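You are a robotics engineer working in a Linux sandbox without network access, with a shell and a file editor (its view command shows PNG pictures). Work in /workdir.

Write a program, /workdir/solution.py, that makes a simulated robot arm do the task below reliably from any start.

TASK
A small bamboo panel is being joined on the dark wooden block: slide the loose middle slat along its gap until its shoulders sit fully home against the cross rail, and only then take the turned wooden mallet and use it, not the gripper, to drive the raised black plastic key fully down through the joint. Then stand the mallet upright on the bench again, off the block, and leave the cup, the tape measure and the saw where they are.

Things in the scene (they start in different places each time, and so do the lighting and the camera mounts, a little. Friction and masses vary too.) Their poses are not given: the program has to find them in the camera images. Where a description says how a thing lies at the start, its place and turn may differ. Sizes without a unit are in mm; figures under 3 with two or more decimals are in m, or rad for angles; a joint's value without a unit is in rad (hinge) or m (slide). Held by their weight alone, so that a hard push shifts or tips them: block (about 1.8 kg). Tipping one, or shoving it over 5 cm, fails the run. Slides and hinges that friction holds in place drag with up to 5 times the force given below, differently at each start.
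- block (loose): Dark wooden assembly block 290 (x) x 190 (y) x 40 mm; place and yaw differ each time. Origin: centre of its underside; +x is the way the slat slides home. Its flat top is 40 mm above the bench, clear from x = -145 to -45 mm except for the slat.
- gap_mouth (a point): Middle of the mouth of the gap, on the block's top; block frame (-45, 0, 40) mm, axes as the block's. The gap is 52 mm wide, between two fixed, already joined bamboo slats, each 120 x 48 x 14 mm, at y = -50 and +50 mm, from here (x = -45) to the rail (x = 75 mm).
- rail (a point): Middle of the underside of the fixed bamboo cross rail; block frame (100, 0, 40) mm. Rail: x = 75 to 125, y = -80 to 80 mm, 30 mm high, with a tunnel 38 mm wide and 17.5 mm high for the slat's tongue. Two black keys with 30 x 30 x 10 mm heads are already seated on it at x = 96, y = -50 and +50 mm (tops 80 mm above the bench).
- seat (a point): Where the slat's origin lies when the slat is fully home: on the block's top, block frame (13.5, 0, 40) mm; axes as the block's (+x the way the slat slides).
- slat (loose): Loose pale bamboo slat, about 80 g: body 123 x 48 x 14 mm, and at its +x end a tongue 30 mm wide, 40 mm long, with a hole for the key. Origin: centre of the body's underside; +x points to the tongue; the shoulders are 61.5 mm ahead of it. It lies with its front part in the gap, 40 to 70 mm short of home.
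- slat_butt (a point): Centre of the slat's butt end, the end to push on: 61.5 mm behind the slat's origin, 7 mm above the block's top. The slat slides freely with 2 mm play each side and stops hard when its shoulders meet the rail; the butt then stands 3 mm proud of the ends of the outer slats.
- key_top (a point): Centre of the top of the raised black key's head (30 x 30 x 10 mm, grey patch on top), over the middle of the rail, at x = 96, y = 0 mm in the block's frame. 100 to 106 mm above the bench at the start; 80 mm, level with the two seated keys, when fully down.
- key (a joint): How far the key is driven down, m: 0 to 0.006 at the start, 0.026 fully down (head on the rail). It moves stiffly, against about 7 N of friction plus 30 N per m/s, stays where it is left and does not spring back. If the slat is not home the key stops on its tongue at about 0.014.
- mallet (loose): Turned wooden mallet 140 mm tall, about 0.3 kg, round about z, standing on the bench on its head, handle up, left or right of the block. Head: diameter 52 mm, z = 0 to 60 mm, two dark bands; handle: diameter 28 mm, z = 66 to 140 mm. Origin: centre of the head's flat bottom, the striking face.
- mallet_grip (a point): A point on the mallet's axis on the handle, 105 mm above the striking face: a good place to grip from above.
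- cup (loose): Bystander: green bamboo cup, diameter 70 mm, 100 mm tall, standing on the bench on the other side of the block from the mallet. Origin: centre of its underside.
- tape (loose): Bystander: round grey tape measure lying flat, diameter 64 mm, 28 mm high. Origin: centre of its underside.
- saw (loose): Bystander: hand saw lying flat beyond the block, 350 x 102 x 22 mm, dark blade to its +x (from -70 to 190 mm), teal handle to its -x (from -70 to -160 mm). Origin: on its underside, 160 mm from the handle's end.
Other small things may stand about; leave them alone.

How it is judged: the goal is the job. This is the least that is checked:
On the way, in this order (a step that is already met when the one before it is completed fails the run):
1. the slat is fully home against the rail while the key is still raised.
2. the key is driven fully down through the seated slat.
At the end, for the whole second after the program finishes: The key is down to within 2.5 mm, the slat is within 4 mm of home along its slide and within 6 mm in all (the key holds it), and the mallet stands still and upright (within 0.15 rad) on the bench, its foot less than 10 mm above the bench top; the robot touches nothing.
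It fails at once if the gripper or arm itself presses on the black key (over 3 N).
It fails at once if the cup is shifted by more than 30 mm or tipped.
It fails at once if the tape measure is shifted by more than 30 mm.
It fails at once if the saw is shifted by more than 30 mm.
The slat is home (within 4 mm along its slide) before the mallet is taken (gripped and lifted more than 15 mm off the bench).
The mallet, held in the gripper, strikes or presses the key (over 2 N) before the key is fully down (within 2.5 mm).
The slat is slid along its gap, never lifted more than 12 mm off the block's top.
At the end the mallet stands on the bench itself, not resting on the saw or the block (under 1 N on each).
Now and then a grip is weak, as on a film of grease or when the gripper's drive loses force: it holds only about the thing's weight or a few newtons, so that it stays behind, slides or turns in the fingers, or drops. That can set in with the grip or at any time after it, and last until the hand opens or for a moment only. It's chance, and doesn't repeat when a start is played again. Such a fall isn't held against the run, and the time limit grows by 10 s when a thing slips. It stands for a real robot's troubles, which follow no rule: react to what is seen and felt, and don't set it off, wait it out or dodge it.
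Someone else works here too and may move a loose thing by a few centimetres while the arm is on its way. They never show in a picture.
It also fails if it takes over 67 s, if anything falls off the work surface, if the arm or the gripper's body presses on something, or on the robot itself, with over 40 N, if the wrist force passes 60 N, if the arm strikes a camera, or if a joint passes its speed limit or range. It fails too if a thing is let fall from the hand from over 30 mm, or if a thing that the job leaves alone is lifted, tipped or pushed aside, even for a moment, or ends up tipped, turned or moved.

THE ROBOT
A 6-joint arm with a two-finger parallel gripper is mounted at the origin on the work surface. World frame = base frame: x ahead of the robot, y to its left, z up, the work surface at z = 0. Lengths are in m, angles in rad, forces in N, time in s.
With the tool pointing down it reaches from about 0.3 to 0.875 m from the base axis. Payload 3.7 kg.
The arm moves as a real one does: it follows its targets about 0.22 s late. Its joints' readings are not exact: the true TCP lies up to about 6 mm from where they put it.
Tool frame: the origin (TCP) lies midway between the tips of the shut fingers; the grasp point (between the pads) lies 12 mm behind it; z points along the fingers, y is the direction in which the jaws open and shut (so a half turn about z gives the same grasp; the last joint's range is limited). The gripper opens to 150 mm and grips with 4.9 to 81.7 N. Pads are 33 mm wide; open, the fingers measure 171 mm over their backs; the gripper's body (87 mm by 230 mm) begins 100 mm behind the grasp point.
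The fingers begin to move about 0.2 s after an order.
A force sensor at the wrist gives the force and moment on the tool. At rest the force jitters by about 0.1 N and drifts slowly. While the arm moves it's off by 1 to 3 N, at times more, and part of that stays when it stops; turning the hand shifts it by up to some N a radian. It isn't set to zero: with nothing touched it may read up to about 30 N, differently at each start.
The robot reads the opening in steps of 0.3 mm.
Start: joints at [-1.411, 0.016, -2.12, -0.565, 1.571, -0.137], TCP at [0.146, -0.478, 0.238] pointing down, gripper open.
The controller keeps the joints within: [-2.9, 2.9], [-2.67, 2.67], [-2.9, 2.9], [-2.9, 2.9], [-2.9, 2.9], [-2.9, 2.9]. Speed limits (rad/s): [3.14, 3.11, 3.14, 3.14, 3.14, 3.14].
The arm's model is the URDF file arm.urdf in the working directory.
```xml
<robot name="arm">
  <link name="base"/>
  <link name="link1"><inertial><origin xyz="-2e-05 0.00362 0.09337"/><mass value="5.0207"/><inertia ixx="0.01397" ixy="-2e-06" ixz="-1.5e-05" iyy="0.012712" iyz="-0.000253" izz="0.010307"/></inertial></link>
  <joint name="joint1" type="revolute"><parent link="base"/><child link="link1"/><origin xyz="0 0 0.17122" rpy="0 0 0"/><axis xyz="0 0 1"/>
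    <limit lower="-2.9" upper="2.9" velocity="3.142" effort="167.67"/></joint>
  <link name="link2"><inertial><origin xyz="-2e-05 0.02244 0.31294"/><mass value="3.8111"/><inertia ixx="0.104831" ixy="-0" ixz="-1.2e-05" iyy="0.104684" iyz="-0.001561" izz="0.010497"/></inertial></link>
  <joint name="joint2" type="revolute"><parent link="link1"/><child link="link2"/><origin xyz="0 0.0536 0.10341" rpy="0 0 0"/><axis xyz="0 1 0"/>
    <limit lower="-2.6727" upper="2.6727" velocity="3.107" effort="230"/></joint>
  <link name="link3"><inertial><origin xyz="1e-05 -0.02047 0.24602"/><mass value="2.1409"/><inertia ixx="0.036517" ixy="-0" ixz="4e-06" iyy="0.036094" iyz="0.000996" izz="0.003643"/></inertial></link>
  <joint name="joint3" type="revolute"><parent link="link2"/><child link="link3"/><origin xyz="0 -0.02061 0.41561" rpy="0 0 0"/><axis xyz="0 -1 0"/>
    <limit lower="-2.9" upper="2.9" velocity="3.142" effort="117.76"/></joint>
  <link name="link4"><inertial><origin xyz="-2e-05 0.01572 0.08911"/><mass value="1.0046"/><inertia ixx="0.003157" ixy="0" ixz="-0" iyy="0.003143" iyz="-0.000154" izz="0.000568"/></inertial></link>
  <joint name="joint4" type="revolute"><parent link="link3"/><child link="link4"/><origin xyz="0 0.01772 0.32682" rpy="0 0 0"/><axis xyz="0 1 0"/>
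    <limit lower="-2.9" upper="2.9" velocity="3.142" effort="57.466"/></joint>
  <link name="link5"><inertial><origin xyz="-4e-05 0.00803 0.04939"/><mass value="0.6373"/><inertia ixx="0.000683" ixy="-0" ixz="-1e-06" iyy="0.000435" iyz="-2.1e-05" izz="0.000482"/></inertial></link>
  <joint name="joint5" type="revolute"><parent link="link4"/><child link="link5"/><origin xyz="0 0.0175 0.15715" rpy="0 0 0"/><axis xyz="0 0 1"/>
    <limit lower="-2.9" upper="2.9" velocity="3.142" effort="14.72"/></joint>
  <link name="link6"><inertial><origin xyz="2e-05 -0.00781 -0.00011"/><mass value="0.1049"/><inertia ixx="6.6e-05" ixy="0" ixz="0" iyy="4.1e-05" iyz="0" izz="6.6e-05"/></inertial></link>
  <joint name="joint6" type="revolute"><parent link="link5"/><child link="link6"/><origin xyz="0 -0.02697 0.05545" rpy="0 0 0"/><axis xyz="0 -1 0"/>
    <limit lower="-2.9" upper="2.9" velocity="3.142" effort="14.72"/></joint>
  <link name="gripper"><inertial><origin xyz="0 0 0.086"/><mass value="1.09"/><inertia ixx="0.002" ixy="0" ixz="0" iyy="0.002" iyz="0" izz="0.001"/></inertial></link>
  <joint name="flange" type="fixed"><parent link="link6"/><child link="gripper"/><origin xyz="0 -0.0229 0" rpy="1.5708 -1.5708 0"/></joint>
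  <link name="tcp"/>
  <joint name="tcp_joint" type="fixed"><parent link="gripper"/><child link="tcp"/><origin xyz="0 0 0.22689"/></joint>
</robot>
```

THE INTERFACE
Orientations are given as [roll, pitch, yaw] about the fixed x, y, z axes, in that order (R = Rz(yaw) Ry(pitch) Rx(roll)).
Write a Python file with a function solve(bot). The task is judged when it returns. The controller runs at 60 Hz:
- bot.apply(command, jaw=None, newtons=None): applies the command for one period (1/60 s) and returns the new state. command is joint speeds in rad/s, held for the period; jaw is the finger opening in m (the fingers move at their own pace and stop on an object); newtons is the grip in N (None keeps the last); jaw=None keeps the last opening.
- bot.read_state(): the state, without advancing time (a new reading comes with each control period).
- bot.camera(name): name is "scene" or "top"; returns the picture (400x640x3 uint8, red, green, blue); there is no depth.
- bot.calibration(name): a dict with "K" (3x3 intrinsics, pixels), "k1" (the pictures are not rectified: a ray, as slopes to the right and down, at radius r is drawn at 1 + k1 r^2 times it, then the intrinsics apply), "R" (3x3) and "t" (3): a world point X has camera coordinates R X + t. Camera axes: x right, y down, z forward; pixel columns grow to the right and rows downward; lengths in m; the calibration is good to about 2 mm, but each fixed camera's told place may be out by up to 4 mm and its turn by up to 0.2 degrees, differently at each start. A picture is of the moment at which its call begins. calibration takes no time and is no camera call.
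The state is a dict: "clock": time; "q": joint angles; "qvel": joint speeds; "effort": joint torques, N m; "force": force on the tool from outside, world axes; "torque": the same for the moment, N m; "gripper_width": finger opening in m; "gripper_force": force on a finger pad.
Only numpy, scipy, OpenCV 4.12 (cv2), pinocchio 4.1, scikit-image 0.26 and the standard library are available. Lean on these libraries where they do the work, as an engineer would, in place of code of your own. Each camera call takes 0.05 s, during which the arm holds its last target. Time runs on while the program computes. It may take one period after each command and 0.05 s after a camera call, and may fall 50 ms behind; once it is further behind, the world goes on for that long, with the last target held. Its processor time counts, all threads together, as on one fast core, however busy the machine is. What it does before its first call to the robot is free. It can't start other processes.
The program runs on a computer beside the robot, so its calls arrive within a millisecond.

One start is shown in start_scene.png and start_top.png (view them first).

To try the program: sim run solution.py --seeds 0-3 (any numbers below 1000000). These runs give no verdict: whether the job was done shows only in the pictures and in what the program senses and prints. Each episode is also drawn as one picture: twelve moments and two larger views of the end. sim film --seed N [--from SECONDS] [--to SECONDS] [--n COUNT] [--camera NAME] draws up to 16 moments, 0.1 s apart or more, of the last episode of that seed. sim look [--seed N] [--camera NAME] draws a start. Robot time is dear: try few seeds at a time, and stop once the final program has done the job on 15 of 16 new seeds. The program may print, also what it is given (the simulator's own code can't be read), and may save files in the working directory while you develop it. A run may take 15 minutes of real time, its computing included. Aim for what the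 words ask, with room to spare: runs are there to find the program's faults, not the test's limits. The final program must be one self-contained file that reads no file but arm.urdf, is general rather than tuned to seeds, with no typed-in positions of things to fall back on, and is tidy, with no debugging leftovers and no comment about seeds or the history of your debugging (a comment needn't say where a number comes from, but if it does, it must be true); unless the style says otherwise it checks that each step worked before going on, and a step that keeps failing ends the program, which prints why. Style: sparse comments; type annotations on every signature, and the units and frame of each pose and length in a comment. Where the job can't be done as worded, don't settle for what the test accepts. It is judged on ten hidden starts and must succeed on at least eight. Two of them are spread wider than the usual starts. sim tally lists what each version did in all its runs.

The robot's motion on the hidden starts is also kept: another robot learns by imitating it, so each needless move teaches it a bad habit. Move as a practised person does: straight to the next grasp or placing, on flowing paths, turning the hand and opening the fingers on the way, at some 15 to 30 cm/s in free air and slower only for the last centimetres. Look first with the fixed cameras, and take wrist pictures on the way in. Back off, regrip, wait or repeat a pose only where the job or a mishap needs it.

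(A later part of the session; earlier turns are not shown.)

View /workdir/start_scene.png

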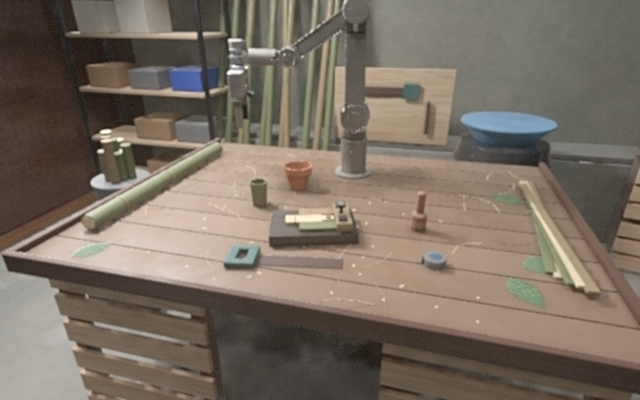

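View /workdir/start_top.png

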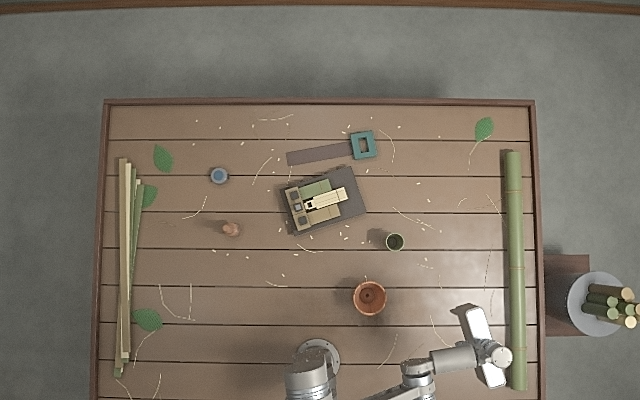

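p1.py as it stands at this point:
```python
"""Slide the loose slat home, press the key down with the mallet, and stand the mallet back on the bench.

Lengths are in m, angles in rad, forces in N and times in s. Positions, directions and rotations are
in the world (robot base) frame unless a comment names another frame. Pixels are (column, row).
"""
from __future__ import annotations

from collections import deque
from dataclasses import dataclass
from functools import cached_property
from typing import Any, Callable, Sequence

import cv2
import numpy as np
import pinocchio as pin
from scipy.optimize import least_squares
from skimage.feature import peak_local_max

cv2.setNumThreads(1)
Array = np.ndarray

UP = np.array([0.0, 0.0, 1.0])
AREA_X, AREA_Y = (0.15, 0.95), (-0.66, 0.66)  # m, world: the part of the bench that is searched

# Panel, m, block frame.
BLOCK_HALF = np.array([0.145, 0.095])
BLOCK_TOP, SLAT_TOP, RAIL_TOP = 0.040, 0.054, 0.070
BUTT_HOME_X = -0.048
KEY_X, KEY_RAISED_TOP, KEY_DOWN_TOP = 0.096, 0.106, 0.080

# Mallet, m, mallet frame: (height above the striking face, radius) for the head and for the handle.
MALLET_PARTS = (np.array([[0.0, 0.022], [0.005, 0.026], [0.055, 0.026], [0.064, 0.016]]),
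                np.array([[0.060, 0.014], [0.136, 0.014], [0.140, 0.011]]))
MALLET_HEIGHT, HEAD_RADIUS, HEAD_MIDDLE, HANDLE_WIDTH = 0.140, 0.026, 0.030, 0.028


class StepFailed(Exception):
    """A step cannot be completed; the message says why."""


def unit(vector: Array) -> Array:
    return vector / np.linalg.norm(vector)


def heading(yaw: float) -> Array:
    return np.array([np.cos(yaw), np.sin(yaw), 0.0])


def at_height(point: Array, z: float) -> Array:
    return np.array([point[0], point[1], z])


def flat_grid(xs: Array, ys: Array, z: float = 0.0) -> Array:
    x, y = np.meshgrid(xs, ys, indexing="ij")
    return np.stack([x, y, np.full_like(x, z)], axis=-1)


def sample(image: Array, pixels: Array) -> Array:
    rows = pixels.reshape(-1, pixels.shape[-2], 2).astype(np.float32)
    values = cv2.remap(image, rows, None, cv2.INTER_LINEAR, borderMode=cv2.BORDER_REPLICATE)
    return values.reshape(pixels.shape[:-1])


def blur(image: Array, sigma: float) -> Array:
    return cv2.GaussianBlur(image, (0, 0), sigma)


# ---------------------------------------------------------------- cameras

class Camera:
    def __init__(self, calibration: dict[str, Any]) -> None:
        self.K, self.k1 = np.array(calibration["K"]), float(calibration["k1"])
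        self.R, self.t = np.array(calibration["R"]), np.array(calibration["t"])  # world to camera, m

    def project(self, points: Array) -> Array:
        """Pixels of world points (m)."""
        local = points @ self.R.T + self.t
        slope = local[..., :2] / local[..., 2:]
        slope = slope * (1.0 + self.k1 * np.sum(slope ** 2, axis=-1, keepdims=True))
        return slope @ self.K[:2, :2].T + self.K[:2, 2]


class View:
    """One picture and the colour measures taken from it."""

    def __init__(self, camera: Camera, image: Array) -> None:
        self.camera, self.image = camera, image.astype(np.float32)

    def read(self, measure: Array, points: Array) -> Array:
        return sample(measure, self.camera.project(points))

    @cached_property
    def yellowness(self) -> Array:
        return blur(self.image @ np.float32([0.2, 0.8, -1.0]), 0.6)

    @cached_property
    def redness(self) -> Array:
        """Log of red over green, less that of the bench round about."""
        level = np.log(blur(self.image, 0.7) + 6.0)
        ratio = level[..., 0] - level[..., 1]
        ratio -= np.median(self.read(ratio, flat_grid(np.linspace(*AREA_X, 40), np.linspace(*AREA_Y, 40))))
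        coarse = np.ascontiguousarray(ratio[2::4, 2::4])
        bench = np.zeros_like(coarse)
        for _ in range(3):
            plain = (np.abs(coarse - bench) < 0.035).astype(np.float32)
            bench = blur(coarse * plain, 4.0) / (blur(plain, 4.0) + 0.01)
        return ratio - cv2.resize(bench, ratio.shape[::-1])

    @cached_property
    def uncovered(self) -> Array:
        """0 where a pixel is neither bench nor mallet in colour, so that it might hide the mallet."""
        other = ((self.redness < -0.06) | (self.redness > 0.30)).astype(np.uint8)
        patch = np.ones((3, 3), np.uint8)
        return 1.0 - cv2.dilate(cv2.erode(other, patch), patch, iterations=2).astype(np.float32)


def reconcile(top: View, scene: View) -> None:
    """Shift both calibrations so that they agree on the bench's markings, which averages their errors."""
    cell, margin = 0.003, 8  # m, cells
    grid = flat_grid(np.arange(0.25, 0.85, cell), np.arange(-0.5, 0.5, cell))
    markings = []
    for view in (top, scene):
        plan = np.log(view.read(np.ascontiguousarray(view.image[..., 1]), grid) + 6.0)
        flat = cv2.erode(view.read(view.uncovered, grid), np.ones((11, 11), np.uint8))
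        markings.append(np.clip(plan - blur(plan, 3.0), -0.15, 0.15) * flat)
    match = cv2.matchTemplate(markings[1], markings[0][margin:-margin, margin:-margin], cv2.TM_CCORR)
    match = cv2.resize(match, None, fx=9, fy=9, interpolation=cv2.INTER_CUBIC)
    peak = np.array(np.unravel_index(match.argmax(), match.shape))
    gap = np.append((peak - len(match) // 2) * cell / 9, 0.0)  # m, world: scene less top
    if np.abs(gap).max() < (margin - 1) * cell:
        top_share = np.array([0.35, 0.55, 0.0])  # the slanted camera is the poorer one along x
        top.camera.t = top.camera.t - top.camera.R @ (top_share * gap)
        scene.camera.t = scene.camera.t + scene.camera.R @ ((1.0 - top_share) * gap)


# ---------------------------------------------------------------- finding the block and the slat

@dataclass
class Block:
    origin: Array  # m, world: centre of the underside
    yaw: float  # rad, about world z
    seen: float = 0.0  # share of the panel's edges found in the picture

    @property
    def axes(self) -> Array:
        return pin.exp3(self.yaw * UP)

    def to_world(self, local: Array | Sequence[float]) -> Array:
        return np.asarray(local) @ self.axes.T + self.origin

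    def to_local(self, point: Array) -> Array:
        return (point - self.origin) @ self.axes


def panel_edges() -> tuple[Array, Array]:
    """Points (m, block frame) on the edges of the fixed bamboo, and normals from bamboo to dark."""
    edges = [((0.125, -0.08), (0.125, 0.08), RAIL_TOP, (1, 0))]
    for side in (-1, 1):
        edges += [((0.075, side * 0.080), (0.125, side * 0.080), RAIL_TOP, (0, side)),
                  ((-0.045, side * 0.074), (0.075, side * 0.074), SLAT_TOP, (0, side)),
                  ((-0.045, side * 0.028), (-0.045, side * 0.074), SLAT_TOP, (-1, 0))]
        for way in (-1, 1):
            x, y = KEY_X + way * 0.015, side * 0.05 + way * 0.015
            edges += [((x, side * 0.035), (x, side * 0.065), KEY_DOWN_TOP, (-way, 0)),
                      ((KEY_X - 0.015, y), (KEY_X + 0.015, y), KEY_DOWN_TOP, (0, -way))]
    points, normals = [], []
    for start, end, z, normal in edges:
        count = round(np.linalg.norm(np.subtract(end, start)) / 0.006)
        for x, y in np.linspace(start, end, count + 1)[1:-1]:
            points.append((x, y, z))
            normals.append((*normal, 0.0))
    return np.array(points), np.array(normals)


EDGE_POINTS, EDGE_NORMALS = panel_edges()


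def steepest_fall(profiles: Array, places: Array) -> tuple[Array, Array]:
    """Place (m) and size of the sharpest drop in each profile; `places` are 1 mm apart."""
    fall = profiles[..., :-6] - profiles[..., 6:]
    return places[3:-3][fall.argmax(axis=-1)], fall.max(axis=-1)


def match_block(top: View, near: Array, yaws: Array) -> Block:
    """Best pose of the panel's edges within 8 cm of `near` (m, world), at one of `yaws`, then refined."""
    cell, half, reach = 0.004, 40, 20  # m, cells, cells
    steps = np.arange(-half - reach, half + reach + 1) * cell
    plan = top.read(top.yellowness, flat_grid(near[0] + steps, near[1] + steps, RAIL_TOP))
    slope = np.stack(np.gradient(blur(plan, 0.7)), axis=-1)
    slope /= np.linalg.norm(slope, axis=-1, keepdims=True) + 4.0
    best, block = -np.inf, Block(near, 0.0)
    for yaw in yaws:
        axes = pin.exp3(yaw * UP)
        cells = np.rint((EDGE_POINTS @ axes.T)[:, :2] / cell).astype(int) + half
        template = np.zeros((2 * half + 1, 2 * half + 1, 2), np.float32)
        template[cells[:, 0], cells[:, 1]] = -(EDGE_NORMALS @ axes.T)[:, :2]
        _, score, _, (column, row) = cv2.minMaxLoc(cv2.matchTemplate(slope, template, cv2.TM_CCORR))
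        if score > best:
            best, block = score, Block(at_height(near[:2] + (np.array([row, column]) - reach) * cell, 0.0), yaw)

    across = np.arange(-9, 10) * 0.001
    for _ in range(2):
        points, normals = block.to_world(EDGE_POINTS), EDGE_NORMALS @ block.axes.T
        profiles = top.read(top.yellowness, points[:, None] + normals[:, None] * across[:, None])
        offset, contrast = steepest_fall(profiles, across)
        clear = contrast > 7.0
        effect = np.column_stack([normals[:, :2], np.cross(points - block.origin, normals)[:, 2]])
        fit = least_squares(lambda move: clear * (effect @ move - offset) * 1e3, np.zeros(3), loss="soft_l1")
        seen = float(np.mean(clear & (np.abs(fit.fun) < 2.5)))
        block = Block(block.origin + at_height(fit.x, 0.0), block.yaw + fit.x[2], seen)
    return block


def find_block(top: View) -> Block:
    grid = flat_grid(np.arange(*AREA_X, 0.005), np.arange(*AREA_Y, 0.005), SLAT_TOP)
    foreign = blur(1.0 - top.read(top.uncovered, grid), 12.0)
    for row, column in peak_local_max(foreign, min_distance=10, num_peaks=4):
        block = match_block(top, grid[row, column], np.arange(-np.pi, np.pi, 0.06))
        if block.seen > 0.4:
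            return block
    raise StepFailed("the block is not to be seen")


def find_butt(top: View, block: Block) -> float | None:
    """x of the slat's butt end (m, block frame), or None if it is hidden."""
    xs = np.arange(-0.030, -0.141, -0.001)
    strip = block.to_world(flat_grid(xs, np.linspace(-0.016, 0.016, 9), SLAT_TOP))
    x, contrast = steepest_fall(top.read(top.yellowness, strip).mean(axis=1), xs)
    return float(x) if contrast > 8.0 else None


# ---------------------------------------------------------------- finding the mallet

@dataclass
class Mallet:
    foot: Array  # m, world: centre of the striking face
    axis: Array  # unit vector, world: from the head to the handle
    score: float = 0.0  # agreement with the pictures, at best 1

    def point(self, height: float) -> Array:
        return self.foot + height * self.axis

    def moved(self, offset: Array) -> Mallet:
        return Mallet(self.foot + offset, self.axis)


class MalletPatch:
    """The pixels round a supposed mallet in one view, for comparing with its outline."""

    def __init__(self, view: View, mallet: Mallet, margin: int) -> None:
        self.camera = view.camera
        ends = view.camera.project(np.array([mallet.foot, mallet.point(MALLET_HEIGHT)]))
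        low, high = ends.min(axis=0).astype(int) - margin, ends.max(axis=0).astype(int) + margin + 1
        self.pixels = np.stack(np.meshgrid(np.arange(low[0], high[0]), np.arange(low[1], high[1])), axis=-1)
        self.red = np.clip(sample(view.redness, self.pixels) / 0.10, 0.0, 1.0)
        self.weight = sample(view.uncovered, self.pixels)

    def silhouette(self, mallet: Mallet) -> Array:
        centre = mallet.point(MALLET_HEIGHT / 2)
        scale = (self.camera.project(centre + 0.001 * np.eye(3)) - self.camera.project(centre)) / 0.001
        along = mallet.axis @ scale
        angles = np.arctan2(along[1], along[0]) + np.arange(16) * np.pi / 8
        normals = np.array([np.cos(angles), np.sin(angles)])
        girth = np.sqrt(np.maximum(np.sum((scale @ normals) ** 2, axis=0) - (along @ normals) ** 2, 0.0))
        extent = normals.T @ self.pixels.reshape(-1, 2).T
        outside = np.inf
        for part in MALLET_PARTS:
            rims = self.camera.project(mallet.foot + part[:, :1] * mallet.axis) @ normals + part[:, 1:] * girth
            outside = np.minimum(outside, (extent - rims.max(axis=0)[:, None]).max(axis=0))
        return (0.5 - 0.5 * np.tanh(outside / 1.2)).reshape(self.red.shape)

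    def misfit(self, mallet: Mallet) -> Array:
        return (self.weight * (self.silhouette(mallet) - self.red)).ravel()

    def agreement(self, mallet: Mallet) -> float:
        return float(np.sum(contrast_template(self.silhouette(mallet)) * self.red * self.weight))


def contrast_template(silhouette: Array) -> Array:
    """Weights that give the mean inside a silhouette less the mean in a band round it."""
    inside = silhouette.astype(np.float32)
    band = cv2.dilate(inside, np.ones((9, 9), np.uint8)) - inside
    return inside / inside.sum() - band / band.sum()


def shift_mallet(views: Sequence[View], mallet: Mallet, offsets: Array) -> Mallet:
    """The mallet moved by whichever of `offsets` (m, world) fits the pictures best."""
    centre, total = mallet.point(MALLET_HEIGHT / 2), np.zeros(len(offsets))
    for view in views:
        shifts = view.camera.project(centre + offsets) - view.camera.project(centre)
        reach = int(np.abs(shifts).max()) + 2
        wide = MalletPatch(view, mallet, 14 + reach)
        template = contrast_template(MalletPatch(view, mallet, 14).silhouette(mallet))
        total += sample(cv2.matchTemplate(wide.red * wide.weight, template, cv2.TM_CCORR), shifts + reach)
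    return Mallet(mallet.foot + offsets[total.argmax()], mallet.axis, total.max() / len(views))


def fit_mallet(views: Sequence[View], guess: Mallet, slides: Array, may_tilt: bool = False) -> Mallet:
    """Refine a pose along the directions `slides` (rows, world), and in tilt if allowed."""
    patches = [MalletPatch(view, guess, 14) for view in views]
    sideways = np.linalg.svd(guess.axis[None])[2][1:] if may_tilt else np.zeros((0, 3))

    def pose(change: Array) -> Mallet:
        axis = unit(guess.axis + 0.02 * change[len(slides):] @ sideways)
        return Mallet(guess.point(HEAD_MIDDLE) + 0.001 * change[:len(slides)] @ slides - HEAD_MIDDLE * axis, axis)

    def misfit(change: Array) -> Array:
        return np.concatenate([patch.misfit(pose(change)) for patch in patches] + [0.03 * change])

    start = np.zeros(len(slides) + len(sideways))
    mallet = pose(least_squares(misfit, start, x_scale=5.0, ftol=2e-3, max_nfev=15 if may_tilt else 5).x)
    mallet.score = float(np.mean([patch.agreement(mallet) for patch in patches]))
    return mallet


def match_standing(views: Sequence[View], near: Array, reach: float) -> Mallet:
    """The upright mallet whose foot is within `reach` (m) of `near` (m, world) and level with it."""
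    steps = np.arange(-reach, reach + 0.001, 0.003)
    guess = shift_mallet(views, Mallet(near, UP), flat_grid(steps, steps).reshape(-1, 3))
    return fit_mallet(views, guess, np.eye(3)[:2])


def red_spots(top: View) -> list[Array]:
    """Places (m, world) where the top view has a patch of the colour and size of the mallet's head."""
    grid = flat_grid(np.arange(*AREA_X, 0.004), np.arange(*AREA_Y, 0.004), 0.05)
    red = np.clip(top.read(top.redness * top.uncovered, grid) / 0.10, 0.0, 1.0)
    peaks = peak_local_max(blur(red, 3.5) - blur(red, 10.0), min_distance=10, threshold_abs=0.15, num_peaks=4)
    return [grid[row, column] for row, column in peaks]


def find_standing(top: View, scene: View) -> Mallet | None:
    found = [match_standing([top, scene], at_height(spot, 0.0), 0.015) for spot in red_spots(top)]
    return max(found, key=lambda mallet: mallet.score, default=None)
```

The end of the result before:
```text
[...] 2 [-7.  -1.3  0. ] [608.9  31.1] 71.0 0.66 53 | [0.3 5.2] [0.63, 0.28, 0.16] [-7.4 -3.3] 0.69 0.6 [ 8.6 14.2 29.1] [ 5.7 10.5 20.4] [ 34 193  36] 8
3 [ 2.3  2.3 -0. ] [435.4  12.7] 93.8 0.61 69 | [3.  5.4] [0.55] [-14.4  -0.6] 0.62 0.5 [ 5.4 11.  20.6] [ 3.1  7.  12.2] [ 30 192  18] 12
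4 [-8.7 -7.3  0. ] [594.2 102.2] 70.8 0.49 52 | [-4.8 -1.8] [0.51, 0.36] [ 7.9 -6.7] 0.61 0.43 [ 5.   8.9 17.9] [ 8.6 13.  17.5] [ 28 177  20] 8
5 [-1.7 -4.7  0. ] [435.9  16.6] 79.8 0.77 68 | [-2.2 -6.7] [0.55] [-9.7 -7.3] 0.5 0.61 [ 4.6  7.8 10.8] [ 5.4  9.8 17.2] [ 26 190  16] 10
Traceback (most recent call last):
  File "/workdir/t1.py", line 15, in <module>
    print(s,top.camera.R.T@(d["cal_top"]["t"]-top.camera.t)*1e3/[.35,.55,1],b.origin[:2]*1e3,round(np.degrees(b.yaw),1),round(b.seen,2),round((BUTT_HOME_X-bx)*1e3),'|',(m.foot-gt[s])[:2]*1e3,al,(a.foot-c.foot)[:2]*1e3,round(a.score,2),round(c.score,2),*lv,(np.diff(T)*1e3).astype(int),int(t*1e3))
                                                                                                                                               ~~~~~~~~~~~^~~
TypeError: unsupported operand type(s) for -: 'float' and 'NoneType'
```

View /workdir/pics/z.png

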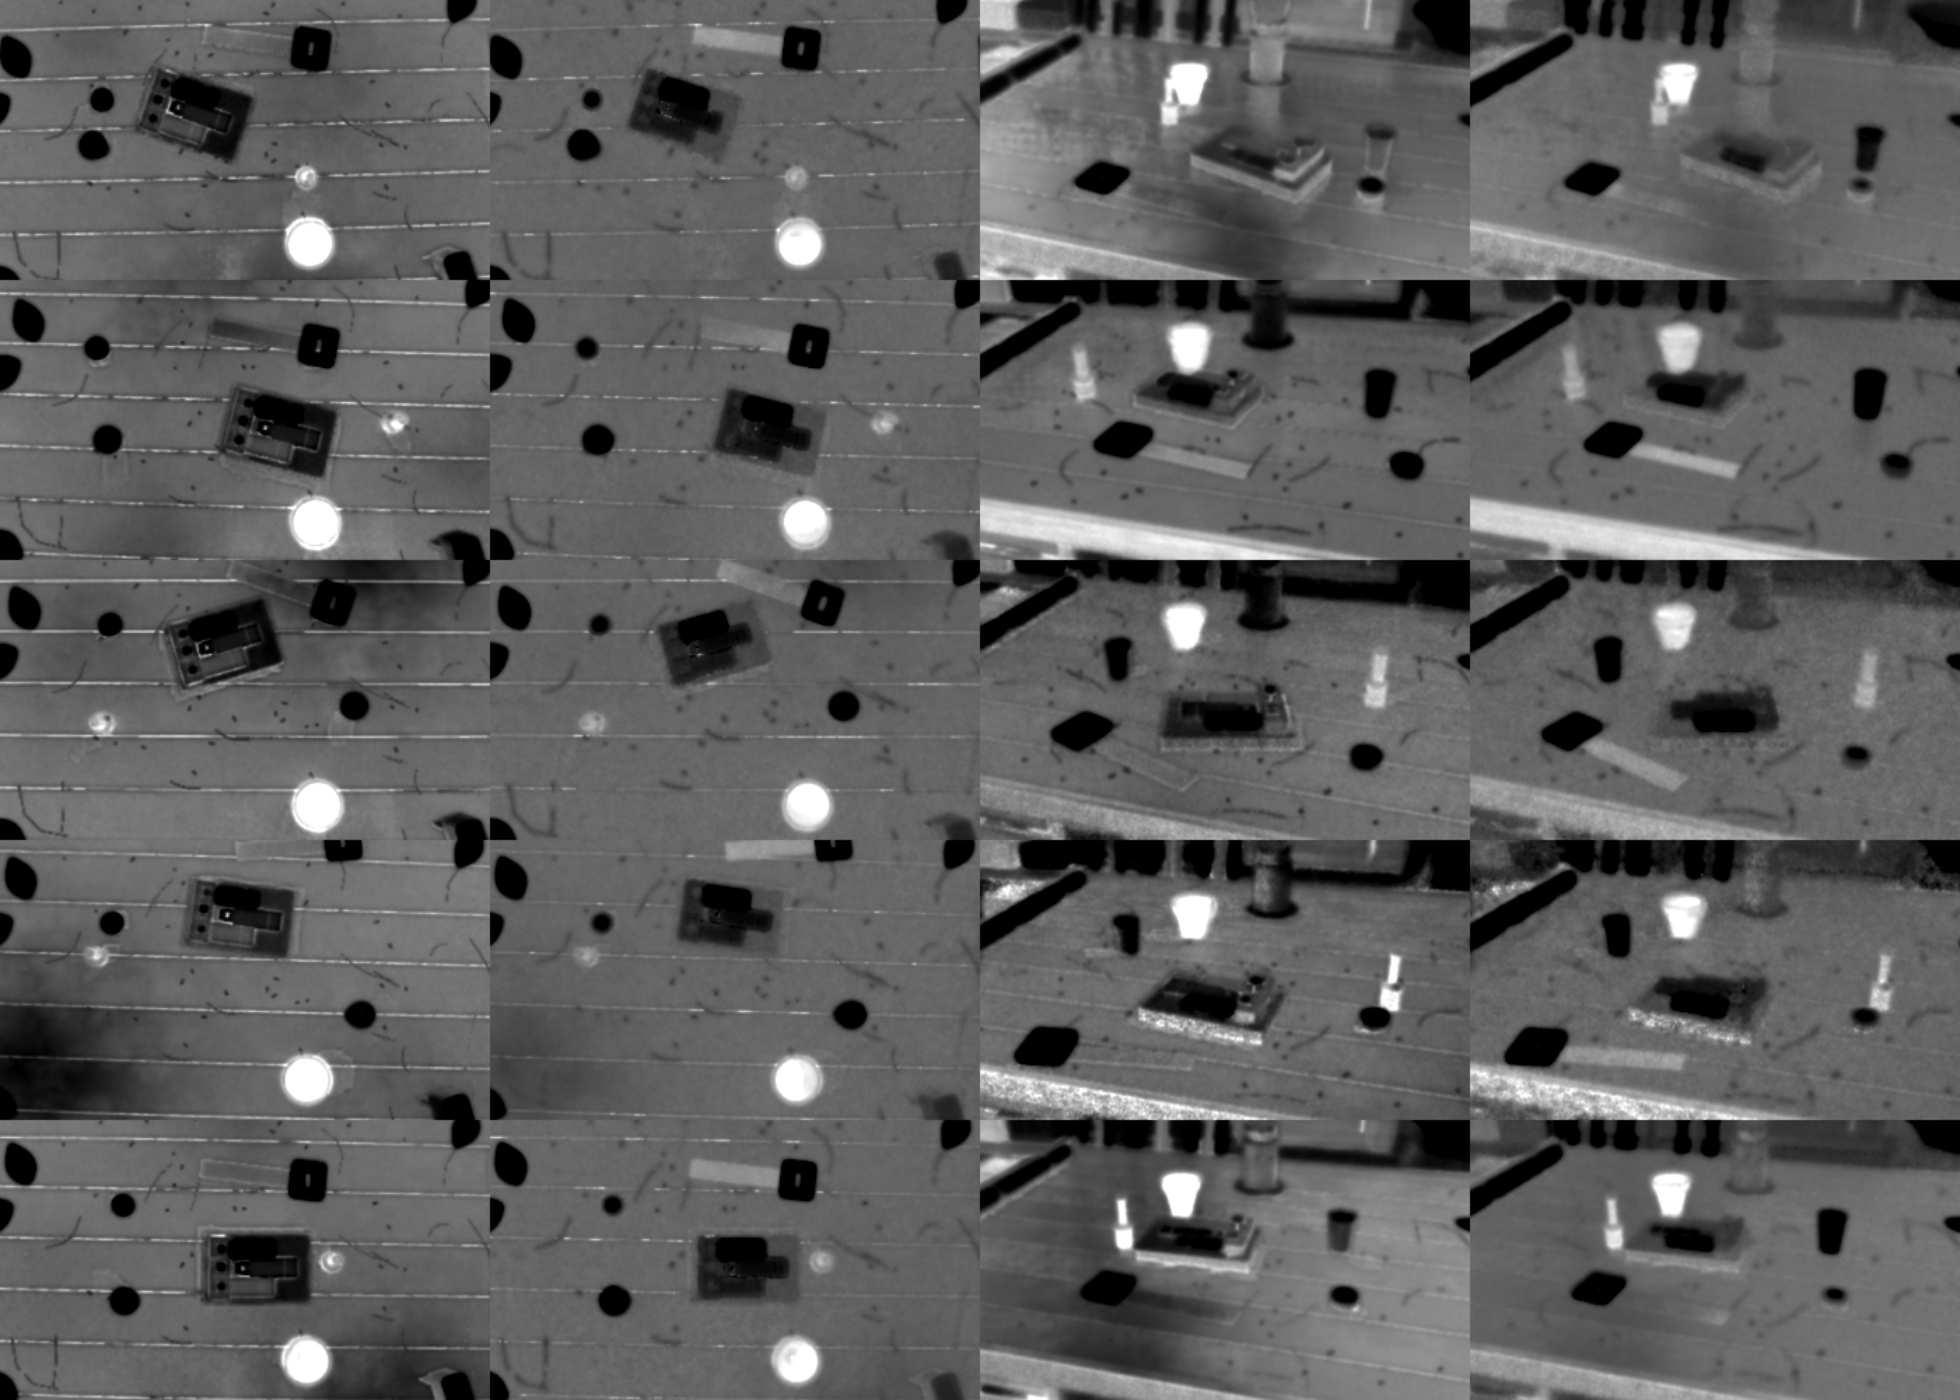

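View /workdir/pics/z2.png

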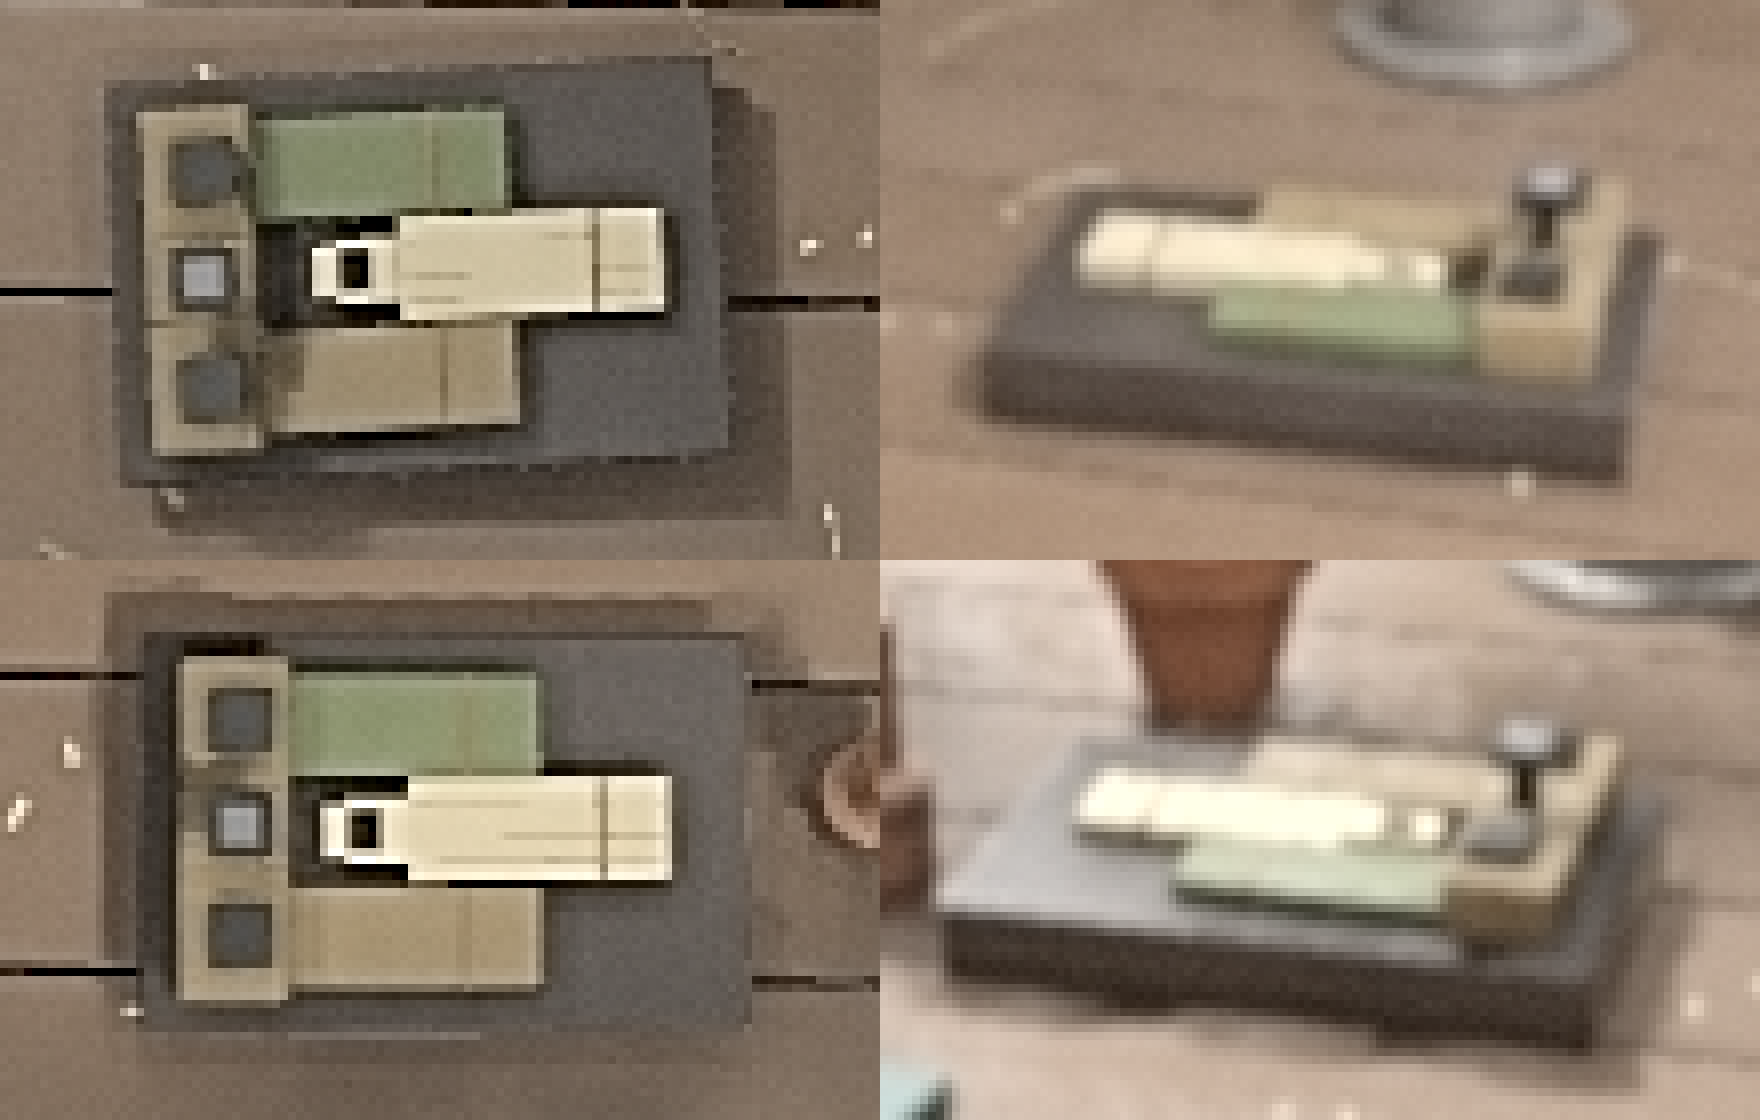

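```bash
cd /workdir; python3 - <<'E'
s=open('p1.py').read()
s=s.replace('''    @cached_property
    def yellowness(self) -> Array:
        return blur(self.image @ np.float32([0.2, 0.8, -1.0]), 0.6)
''','''    @cached_property
    def brightness(self) -> Array:
        return cv2.cvtColor(self.image, cv2.COLOR_RGB2GRAY)

    @cached_property
    def yellowness(self) -> Array:
        return blur(self.image[..., 1] - self.image[..., 2], 1.0) / (blur(self.brightness, 1.0) + 6.0)
''')
s=s.replace("view.read(np.ascontiguousarray(view.image[..., 1]), grid)","view.read(view.brightness, grid)")
a=s.index('def steepest_fall');b=s.index('def match_block')
s=s[:a]+'''def bamboo_edge(top: View, lines: Array, places: Array) -> tuple[Array, Array]:
    """Where along each line of points (m, world, 1 mm apart) bamboo gives way to dark, and if clearly."""
    light = top.read(top.brightness, lines)
    fall = light[:, :-6] - light[:, 6:]
    rows, steepest = np.arange(len(lines)), fall.argmax(axis=1)
    sharp = fall[rows, steepest] > 0.2 * light[rows, steepest]
    return places[steepest + 3], sharp & (top.read(top.yellowness, lines)[rows, steepest] > 0.07)


'''+s[b:]
s=s.replace("plan = top.read(top.yellowness, flat","plan = top.read(top.brightness, flat").replace("keepdims=True) + 4.0","keepdims=True) + 8.0")
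s=s.replace('''        profiles = top.read(top.yellowness, points[:, None] + normals[:, None] * across[:, None])
        offset, contrast = steepest_fall(profiles, across)
        clear = contrast > 7.0
''','''        offset, clear = bamboo_edge(top, points[:, None] + normals[:, None] * across[:, None], across)
''')
s=s.replace('''    x, contrast = steepest_fall(top.read(top.yellowness, strip).mean(axis=1), xs)
    return float(x) if contrast > 8.0 else None''','''    x, clear = bamboo_edge(top, strip.swapaxes(0, 1), xs)
    return float(np.median(x)) if clear.mean() > 0.6 else None''')
s=s.replace('block.seen > 0.4','block.seen > 0.6')
open('p1.py','w').write(s)
E
rm pics/z.png pics/z2.png; python3 t1.py
```

```text
0 [-2.7 -2.7  0. ] [ 515.2 -102.5] 67.6 0.91 46 | [-0.7  3.9] [0.68, 0.28] [-7.2 -0.8] 0.69 0.68 [ 9.5 13.8 24.8] [ 6.2 12.4 16.3] [ 48 192  32] 13
1 [11.  -4.7  0. ] [445.4  59.4] 110.6 0.94 61 | [ 5.1 -5.7] [0.62] [-9.5 -8.1] 0.6 0.67 [ 5.9 10.1 15.4] [ 6.4 14.  21.5] [ 38 159  18] 9
2 [-7.  -1.3  0. ] [609.3  31.4] 71.2 0.94 52 | [0.3 5.2] [0.63, 0.28, 0.16] [-7.4 -3.3] 0.69 0.6 [ 8.6 14.2 29.1] [ 5.7 10.5 20.4] [ 33 183  40] 11
3 [ 2.3  2.3 -0. ] [435.3  13.3] 93.7 0.89 68 | [3.  5.4] [0.55] [-14.4  -0.6] 0.62 0.5 [ 5.4 11.  20.6] [ 3.1  7.  12.2] [ 34 184  20] 12
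4 [-8.7 -7.3  0. ] [594. 103.] 70.4 0.94 52 | [-4.8 -1.8] [0.51, 0.36] [ 7.9 -6.7] 0.61 0.43 [ 5.   8.9 17.9] [ 8.6 13.  17.5] [ 34 218  26] 11
5 [-1.7 -4.7  0. ] [435.8  17. ] 80.0 0.94 68 | [-2.2 -6.7] [0.55] [-9.7 -7.3] 0.5 0.61 [ 4.6  7.8 10.8] [ 5.4  9.8 17.2] [ 35 175  14] 8
6 [-1. -7.  0.] [494.  -34.1] 84.3 0.93 41 | [ 1.8 -3.5] [0.62, 0.37] [-12.1 -11. ] 0.59 0.69 [ 5.   8.8 17.3] [ 6.9 14.5 19.2] [ 29 178  24] 9
7 [-4.3  2.3  0. ] [481.6 -93.8] 77.6 0.92 61 | [-0.7 -2.4] [0.56, 0.29, 0.18, 0.17] [-3.4 -1.6] 0.58 0.54 [ 5.3  8.9 20.1] [6.  8.1 9.7] [ 30 188  49] 9
8 [9.  1.7 0. ] [435.8 -13.5] 103.0 0.95 45 | [6.3 1.5] [0.63] [-9.  -4.1] 0.58 0.7 [ 5.6  9.6 19.6] [ 7.3 12.7 15. ] [ 33 192  18] 8
9 [-4.7 -1.  -0. ] [587.1 -15.9] 102.6 0.95 49 | [2.5 4.5] [0.61, 0.28, 0.19] [-9.8 -2.2] 0.59 0.64 [ 6.6  9.1 17.4] [ 4.5 12.3 17.9] [ 33 197  40] 10
10 [ 7.3  0.3 -0. ] [507.3 -97.6] 73.8 0.9 55 | [6.5 5.9] [0.64, 0.35, 0.23, 0.14] [-12.6  -1. ] 0.6 0.7 [ 6.5  9.2 19.2] [ 6.3 12.2 15.1] [ 30 190  51] 11
11 [ 4.7 -7.3 -0. ] [ 451.4 -102.9] 68.2 0.97 66 | [2.9 1.3] [0.68] [-9.9 -1.2] 0.63 0.74 [ 7.5  9.7 16.1] [10.2 19.4 24. ] [ 30 189  15] 10
12 [ 8.  -5.3 -0. ] [558.8  95.2] 75.3 0.92 60 | [5.1 6.8] [0.63, 0.29, 0.06] [-10.4   2.6] 0.63 0.65 [ 8.1  9.7 13.2] [ 6.1 10.2 16.4] [ 30 190  41] 10
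13 [-8.  -4.7  0. ] [574.5  76.8] 78.9 0.94 68 | [-0.7  3.6] [0.64, 0.22, 0.33] [-5.5 -1.1] 0.64 0.64 [ 7.6 10.  15.7] [ 4.9 11.4 18.7] [ 30 182  35] 10
14 [ 1.7  1.  -0. ] [673.4  58.1] 106.7 0.93 51 | [1.1 3.9] [0.51, 0.31, 0.18, 0.05] [-13.5   2.3] 0.47 0.57 [ 4.3  7.7 14.9] [ 4.8  8.6 10.7] [ 34 204  45] 9
15 [4.7 2.7 0. ] [488.2 -13.5] 69.2 0.94 53 | [1.  8.3] [0.57] [-10.5   0.5] 0.53 0.64 [ 6.5  8.5 13.4] [ 6.1 10.3 16.9] [ 36 201  22] 9
16 [14.   6.7  0. ] [595.1  37.1] 83.0 0.98 52 | [5.9 8.6] [0.62, 0.39, 0.04] [-8.6  3.7] 0.56 0.69 [ 6.5  9.6 14.8] [ 8.  14.3 23.7] [ 32 206  40] 10
17 [10.3 -3.7  0. ] [673.7  -3.2] 83.8 0.96 64 | [8.6 3.1] [0.57, 0.19] [-15.3  -0.3] 0.51 0.62 [ 4.2  6.8 13.2] [ 2.1 13.8 22.2] [ 30 198  26] 9
18 [9.7 2.7 0. ] [621.9  -9.1] 70.7 0.9 41 | [7.8 1.8] [0.58, 0.4] [-18.7 -12.3] 0.55 0.65 [ 5.7  8.9 17.4] [ 5.1 12.8 16.6] [ 28 179  26] 8
19 [-6.7 -4.7  0. ] [436.4 -52.5] 70.0 0.97 61 | [ 2.4 -4.5] [0.63, 0.05] [-13.5  -4.7] 0.64 0.65 [ 7.8 11.  19.9] [ 6.3 14.4 19.4] [ 31 195  28] 9
20 [4. 4. 0.] [491.7 -60.7] 91.1 1.0 59 | [7.2 4.5] [0.59, 0.21, 0.17] [-13.4  -8.9] 0.5 0.69 [ 4.3  6.9 14.7] [ 8.5 18.6 23.1] [ 31 214  37] 10
21 [-6.  -7.3 -0. ] [484.2  62. ] 71.1 0.93 52 | [-3.5  1.1] [0.6, 0.28, 0.1] [-15.   -1.6] 0.59 0.63 [ 6.9  9.3 17.4] [ 6.2 10.2 12.9] [ 30 178  40] 9
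22 [-1.   1.7 -0. ] [ 501.  -110.3] 97.0 0.94 57 | [-1.4  3.1] [0.63, 0.29, 0.19] [ 4.3 -0.9] 0.64 0.62 [ 7.7 11.7 21.9] [ 5.8  9.6 13.8] [ 35 183  39] 10
23 [ 1.3  1.3 -0. ] [656.3  40.5] 72.1 0.97 50 | [-0.6 -2.6] [0.57, 0.33, 0.07] [-14.9  -5.9] 0.58 0.58 [ 5.9 10.6 18.6] [ 4.9  8.6 10.8] [ 30 203  32] 11
```

View /workdir/pics/z2.png

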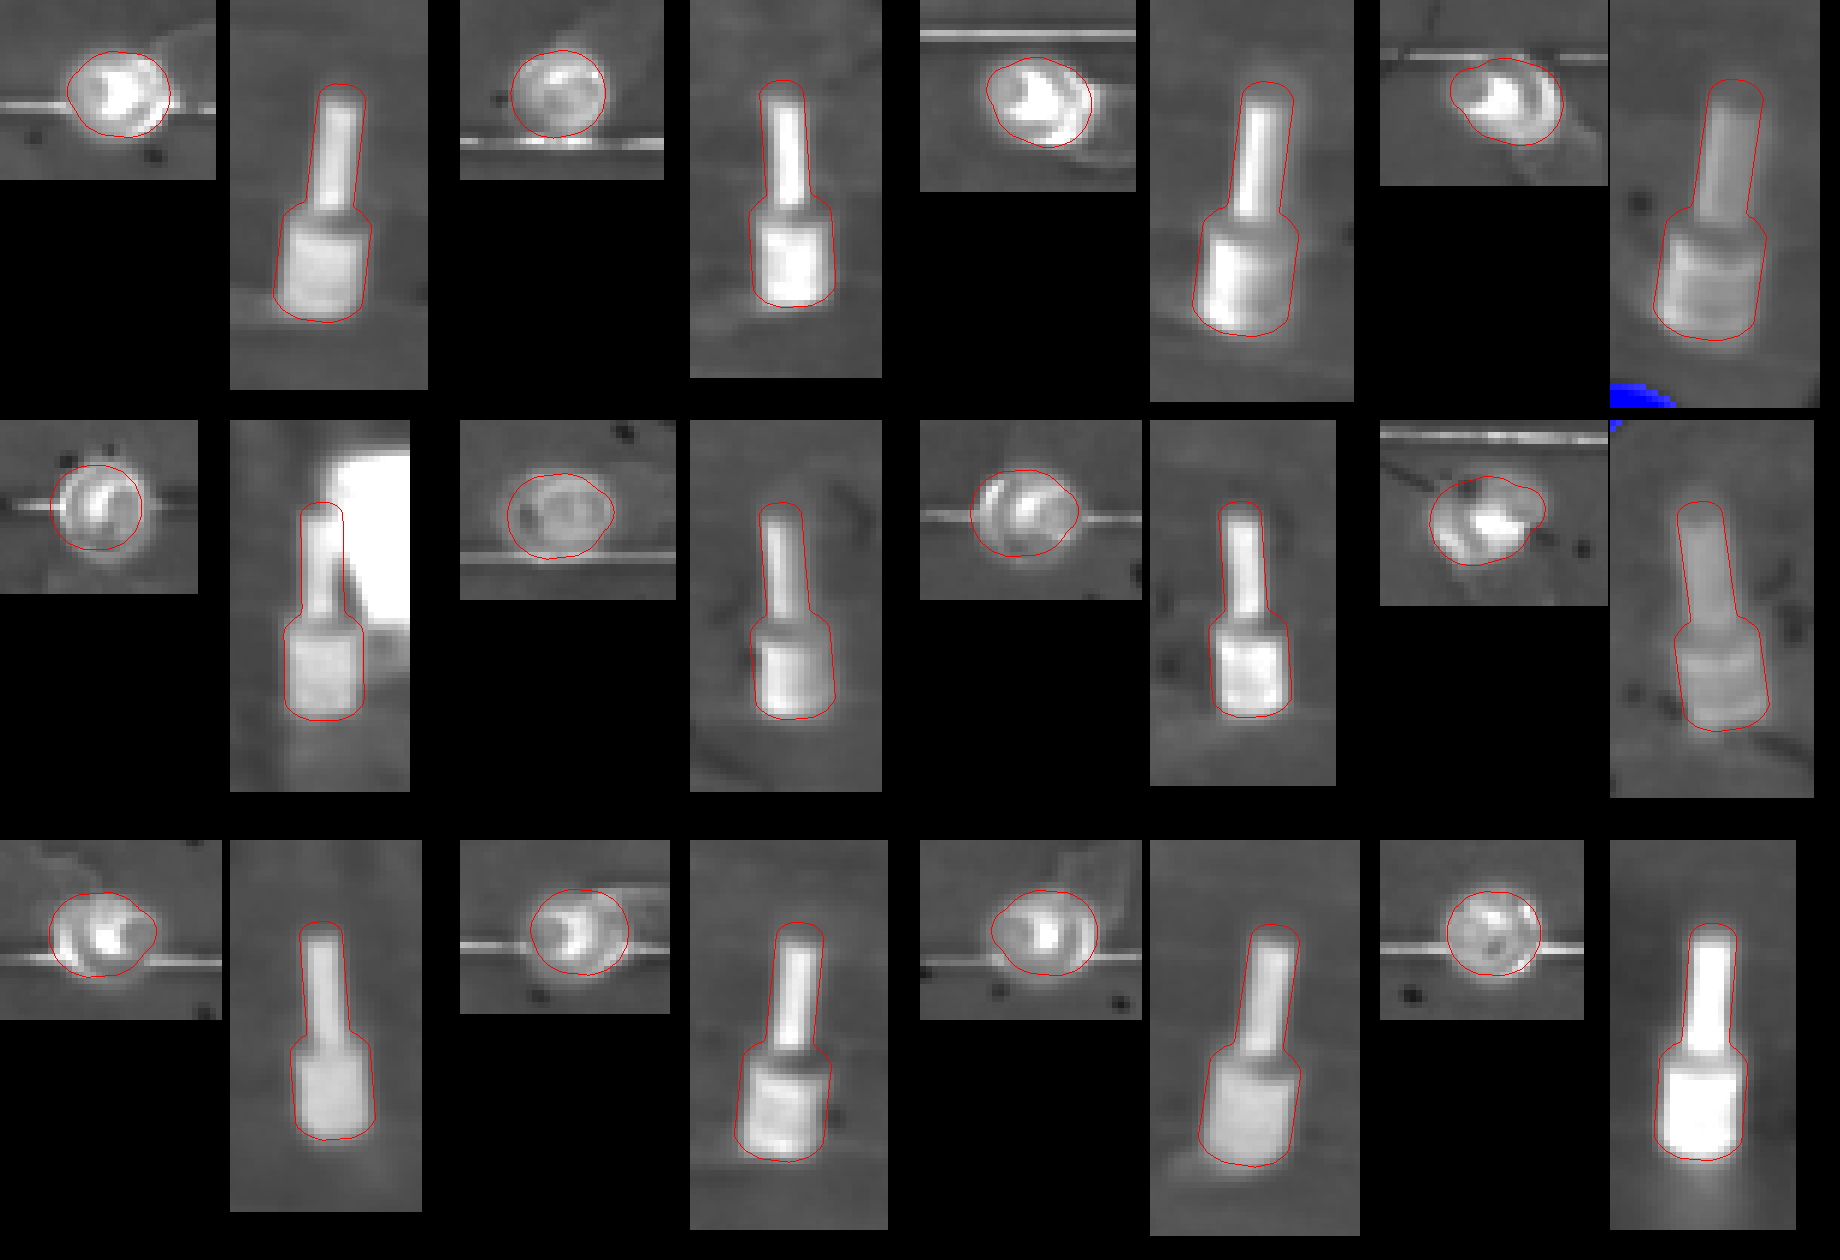

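```bash
cd /workdir; cat > t2.py <<'E'
import os; os.environ['OPENBLAS_NUM_THREADS']='1'
import p1
from p1 import *
import pickle,time
np.set_printoptions(suppress=True,precision=2,linewidth=200)
V=[]
for s in range(24):
    d=pickle.load(open(f'data/s{s}.pkl','rb'))
    top,sc=[View(Camera(d['cal_'+c]),d[c][0]) for c in('top','scene')];reconcile(top,sc);V.append((top,sc,find_standing(top,sc)))
old=MalletPatch.__init__
for g,lev in ((0,.1),(0,.06),(.5,.08),(1,.08),(1,.06),(.5,0),(1,0),(1.4,0)):
    def init(self,view,m,margin):
        old(self,view,m,margin);L=sample(blur(view.brightness,.7),self.pixels)+6
        r=sample(view.redness,self.pixels)*(L/np.median(L))**g
        l=lev or max(.03,np.median(r[self.silhouette(m)>.6]))
        self.red=np.clip(r/np.float32(l),0,1)
    MalletPatch.__init__=init
    E=[];S=[];O=[]
    for top,sc,m in V:
        a=match_standing([top],m.foot,.02);c=match_standing([sc],m.foot,.02)
        u=unit(at_height(-sc.camera.R.T@sc.camera.t-m.foot,0));e=(a.foot-c.foot)*1e3
        E.append((e@u,e@np.cross(UP,u)));S.append((a.score,c.score))
        for p in red_spots(top):
            if np.linalg.norm((p-m.foot)[:2])>.05:
                o=match_standing([top,sc],at_height(p,0),.015);O.append([MalletPatch(v,o,14).agreement(o) for v in(top,sc)])
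    E=np.delete(E,[4,22],0)
    print(g,lev,np.mean(E,0),np.std(E,0),np.abs(E).max(0),np.min(S,0),np.max(O,0),np.min(O,1).max(),np.mean(O,1).max())
E
python3 t2.py
```

```text
0 0.1 [-12.02  -0.72] [3.82 2.03] [21.46  4.53] [0.47 0.43] [0.51 0.41] 0.34856849908828735 0.401185005903244
0 0.06 [-12.63  -0.59] [4.39 1.9 ] [26.34  4.76] [0.56 0.41] [0.49 0.39] 0.33327096700668335 0.38355590403079987
0.5 0.08 [-10.61  -0.38] [4.1  1.96] [22.55  4.6 ] [0.53 0.42] [0.5 0.4] 0.3385158181190491 0.3982984125614166
1 0.08 [-8.12 -0.02] [4.19 2.51] [20.3   4.65] [0.49 0.37] [0.5  0.39] 0.3379245400428772 0.4005469083786011
1 0.06 [-9.09 -0.08] [4.32 2.47] [22.37  4.67] [0.58 0.4 ] [0.5  0.38] 0.33140456676483154 0.3895844370126724
0.5 0 [-10.33  -0.41] [4.05 2.03] [22.35  4.63] [0.55 0.4 ] [0.44 0.41] 0.3303208649158478 0.368748277425766
1 0 [-8.27 -0.03] [4.43 2.52] [21.79  4.65] [0.58 0.39] [0.43 0.39] 0.36231040954589844 0.3760101646184921
1.4 0 [-6.18  0.18] [5.25 3.14] [22.15  5.46] [0.59 0.37] [0.44 0.39] 0.3714869022369385 0.3755386173725128
```

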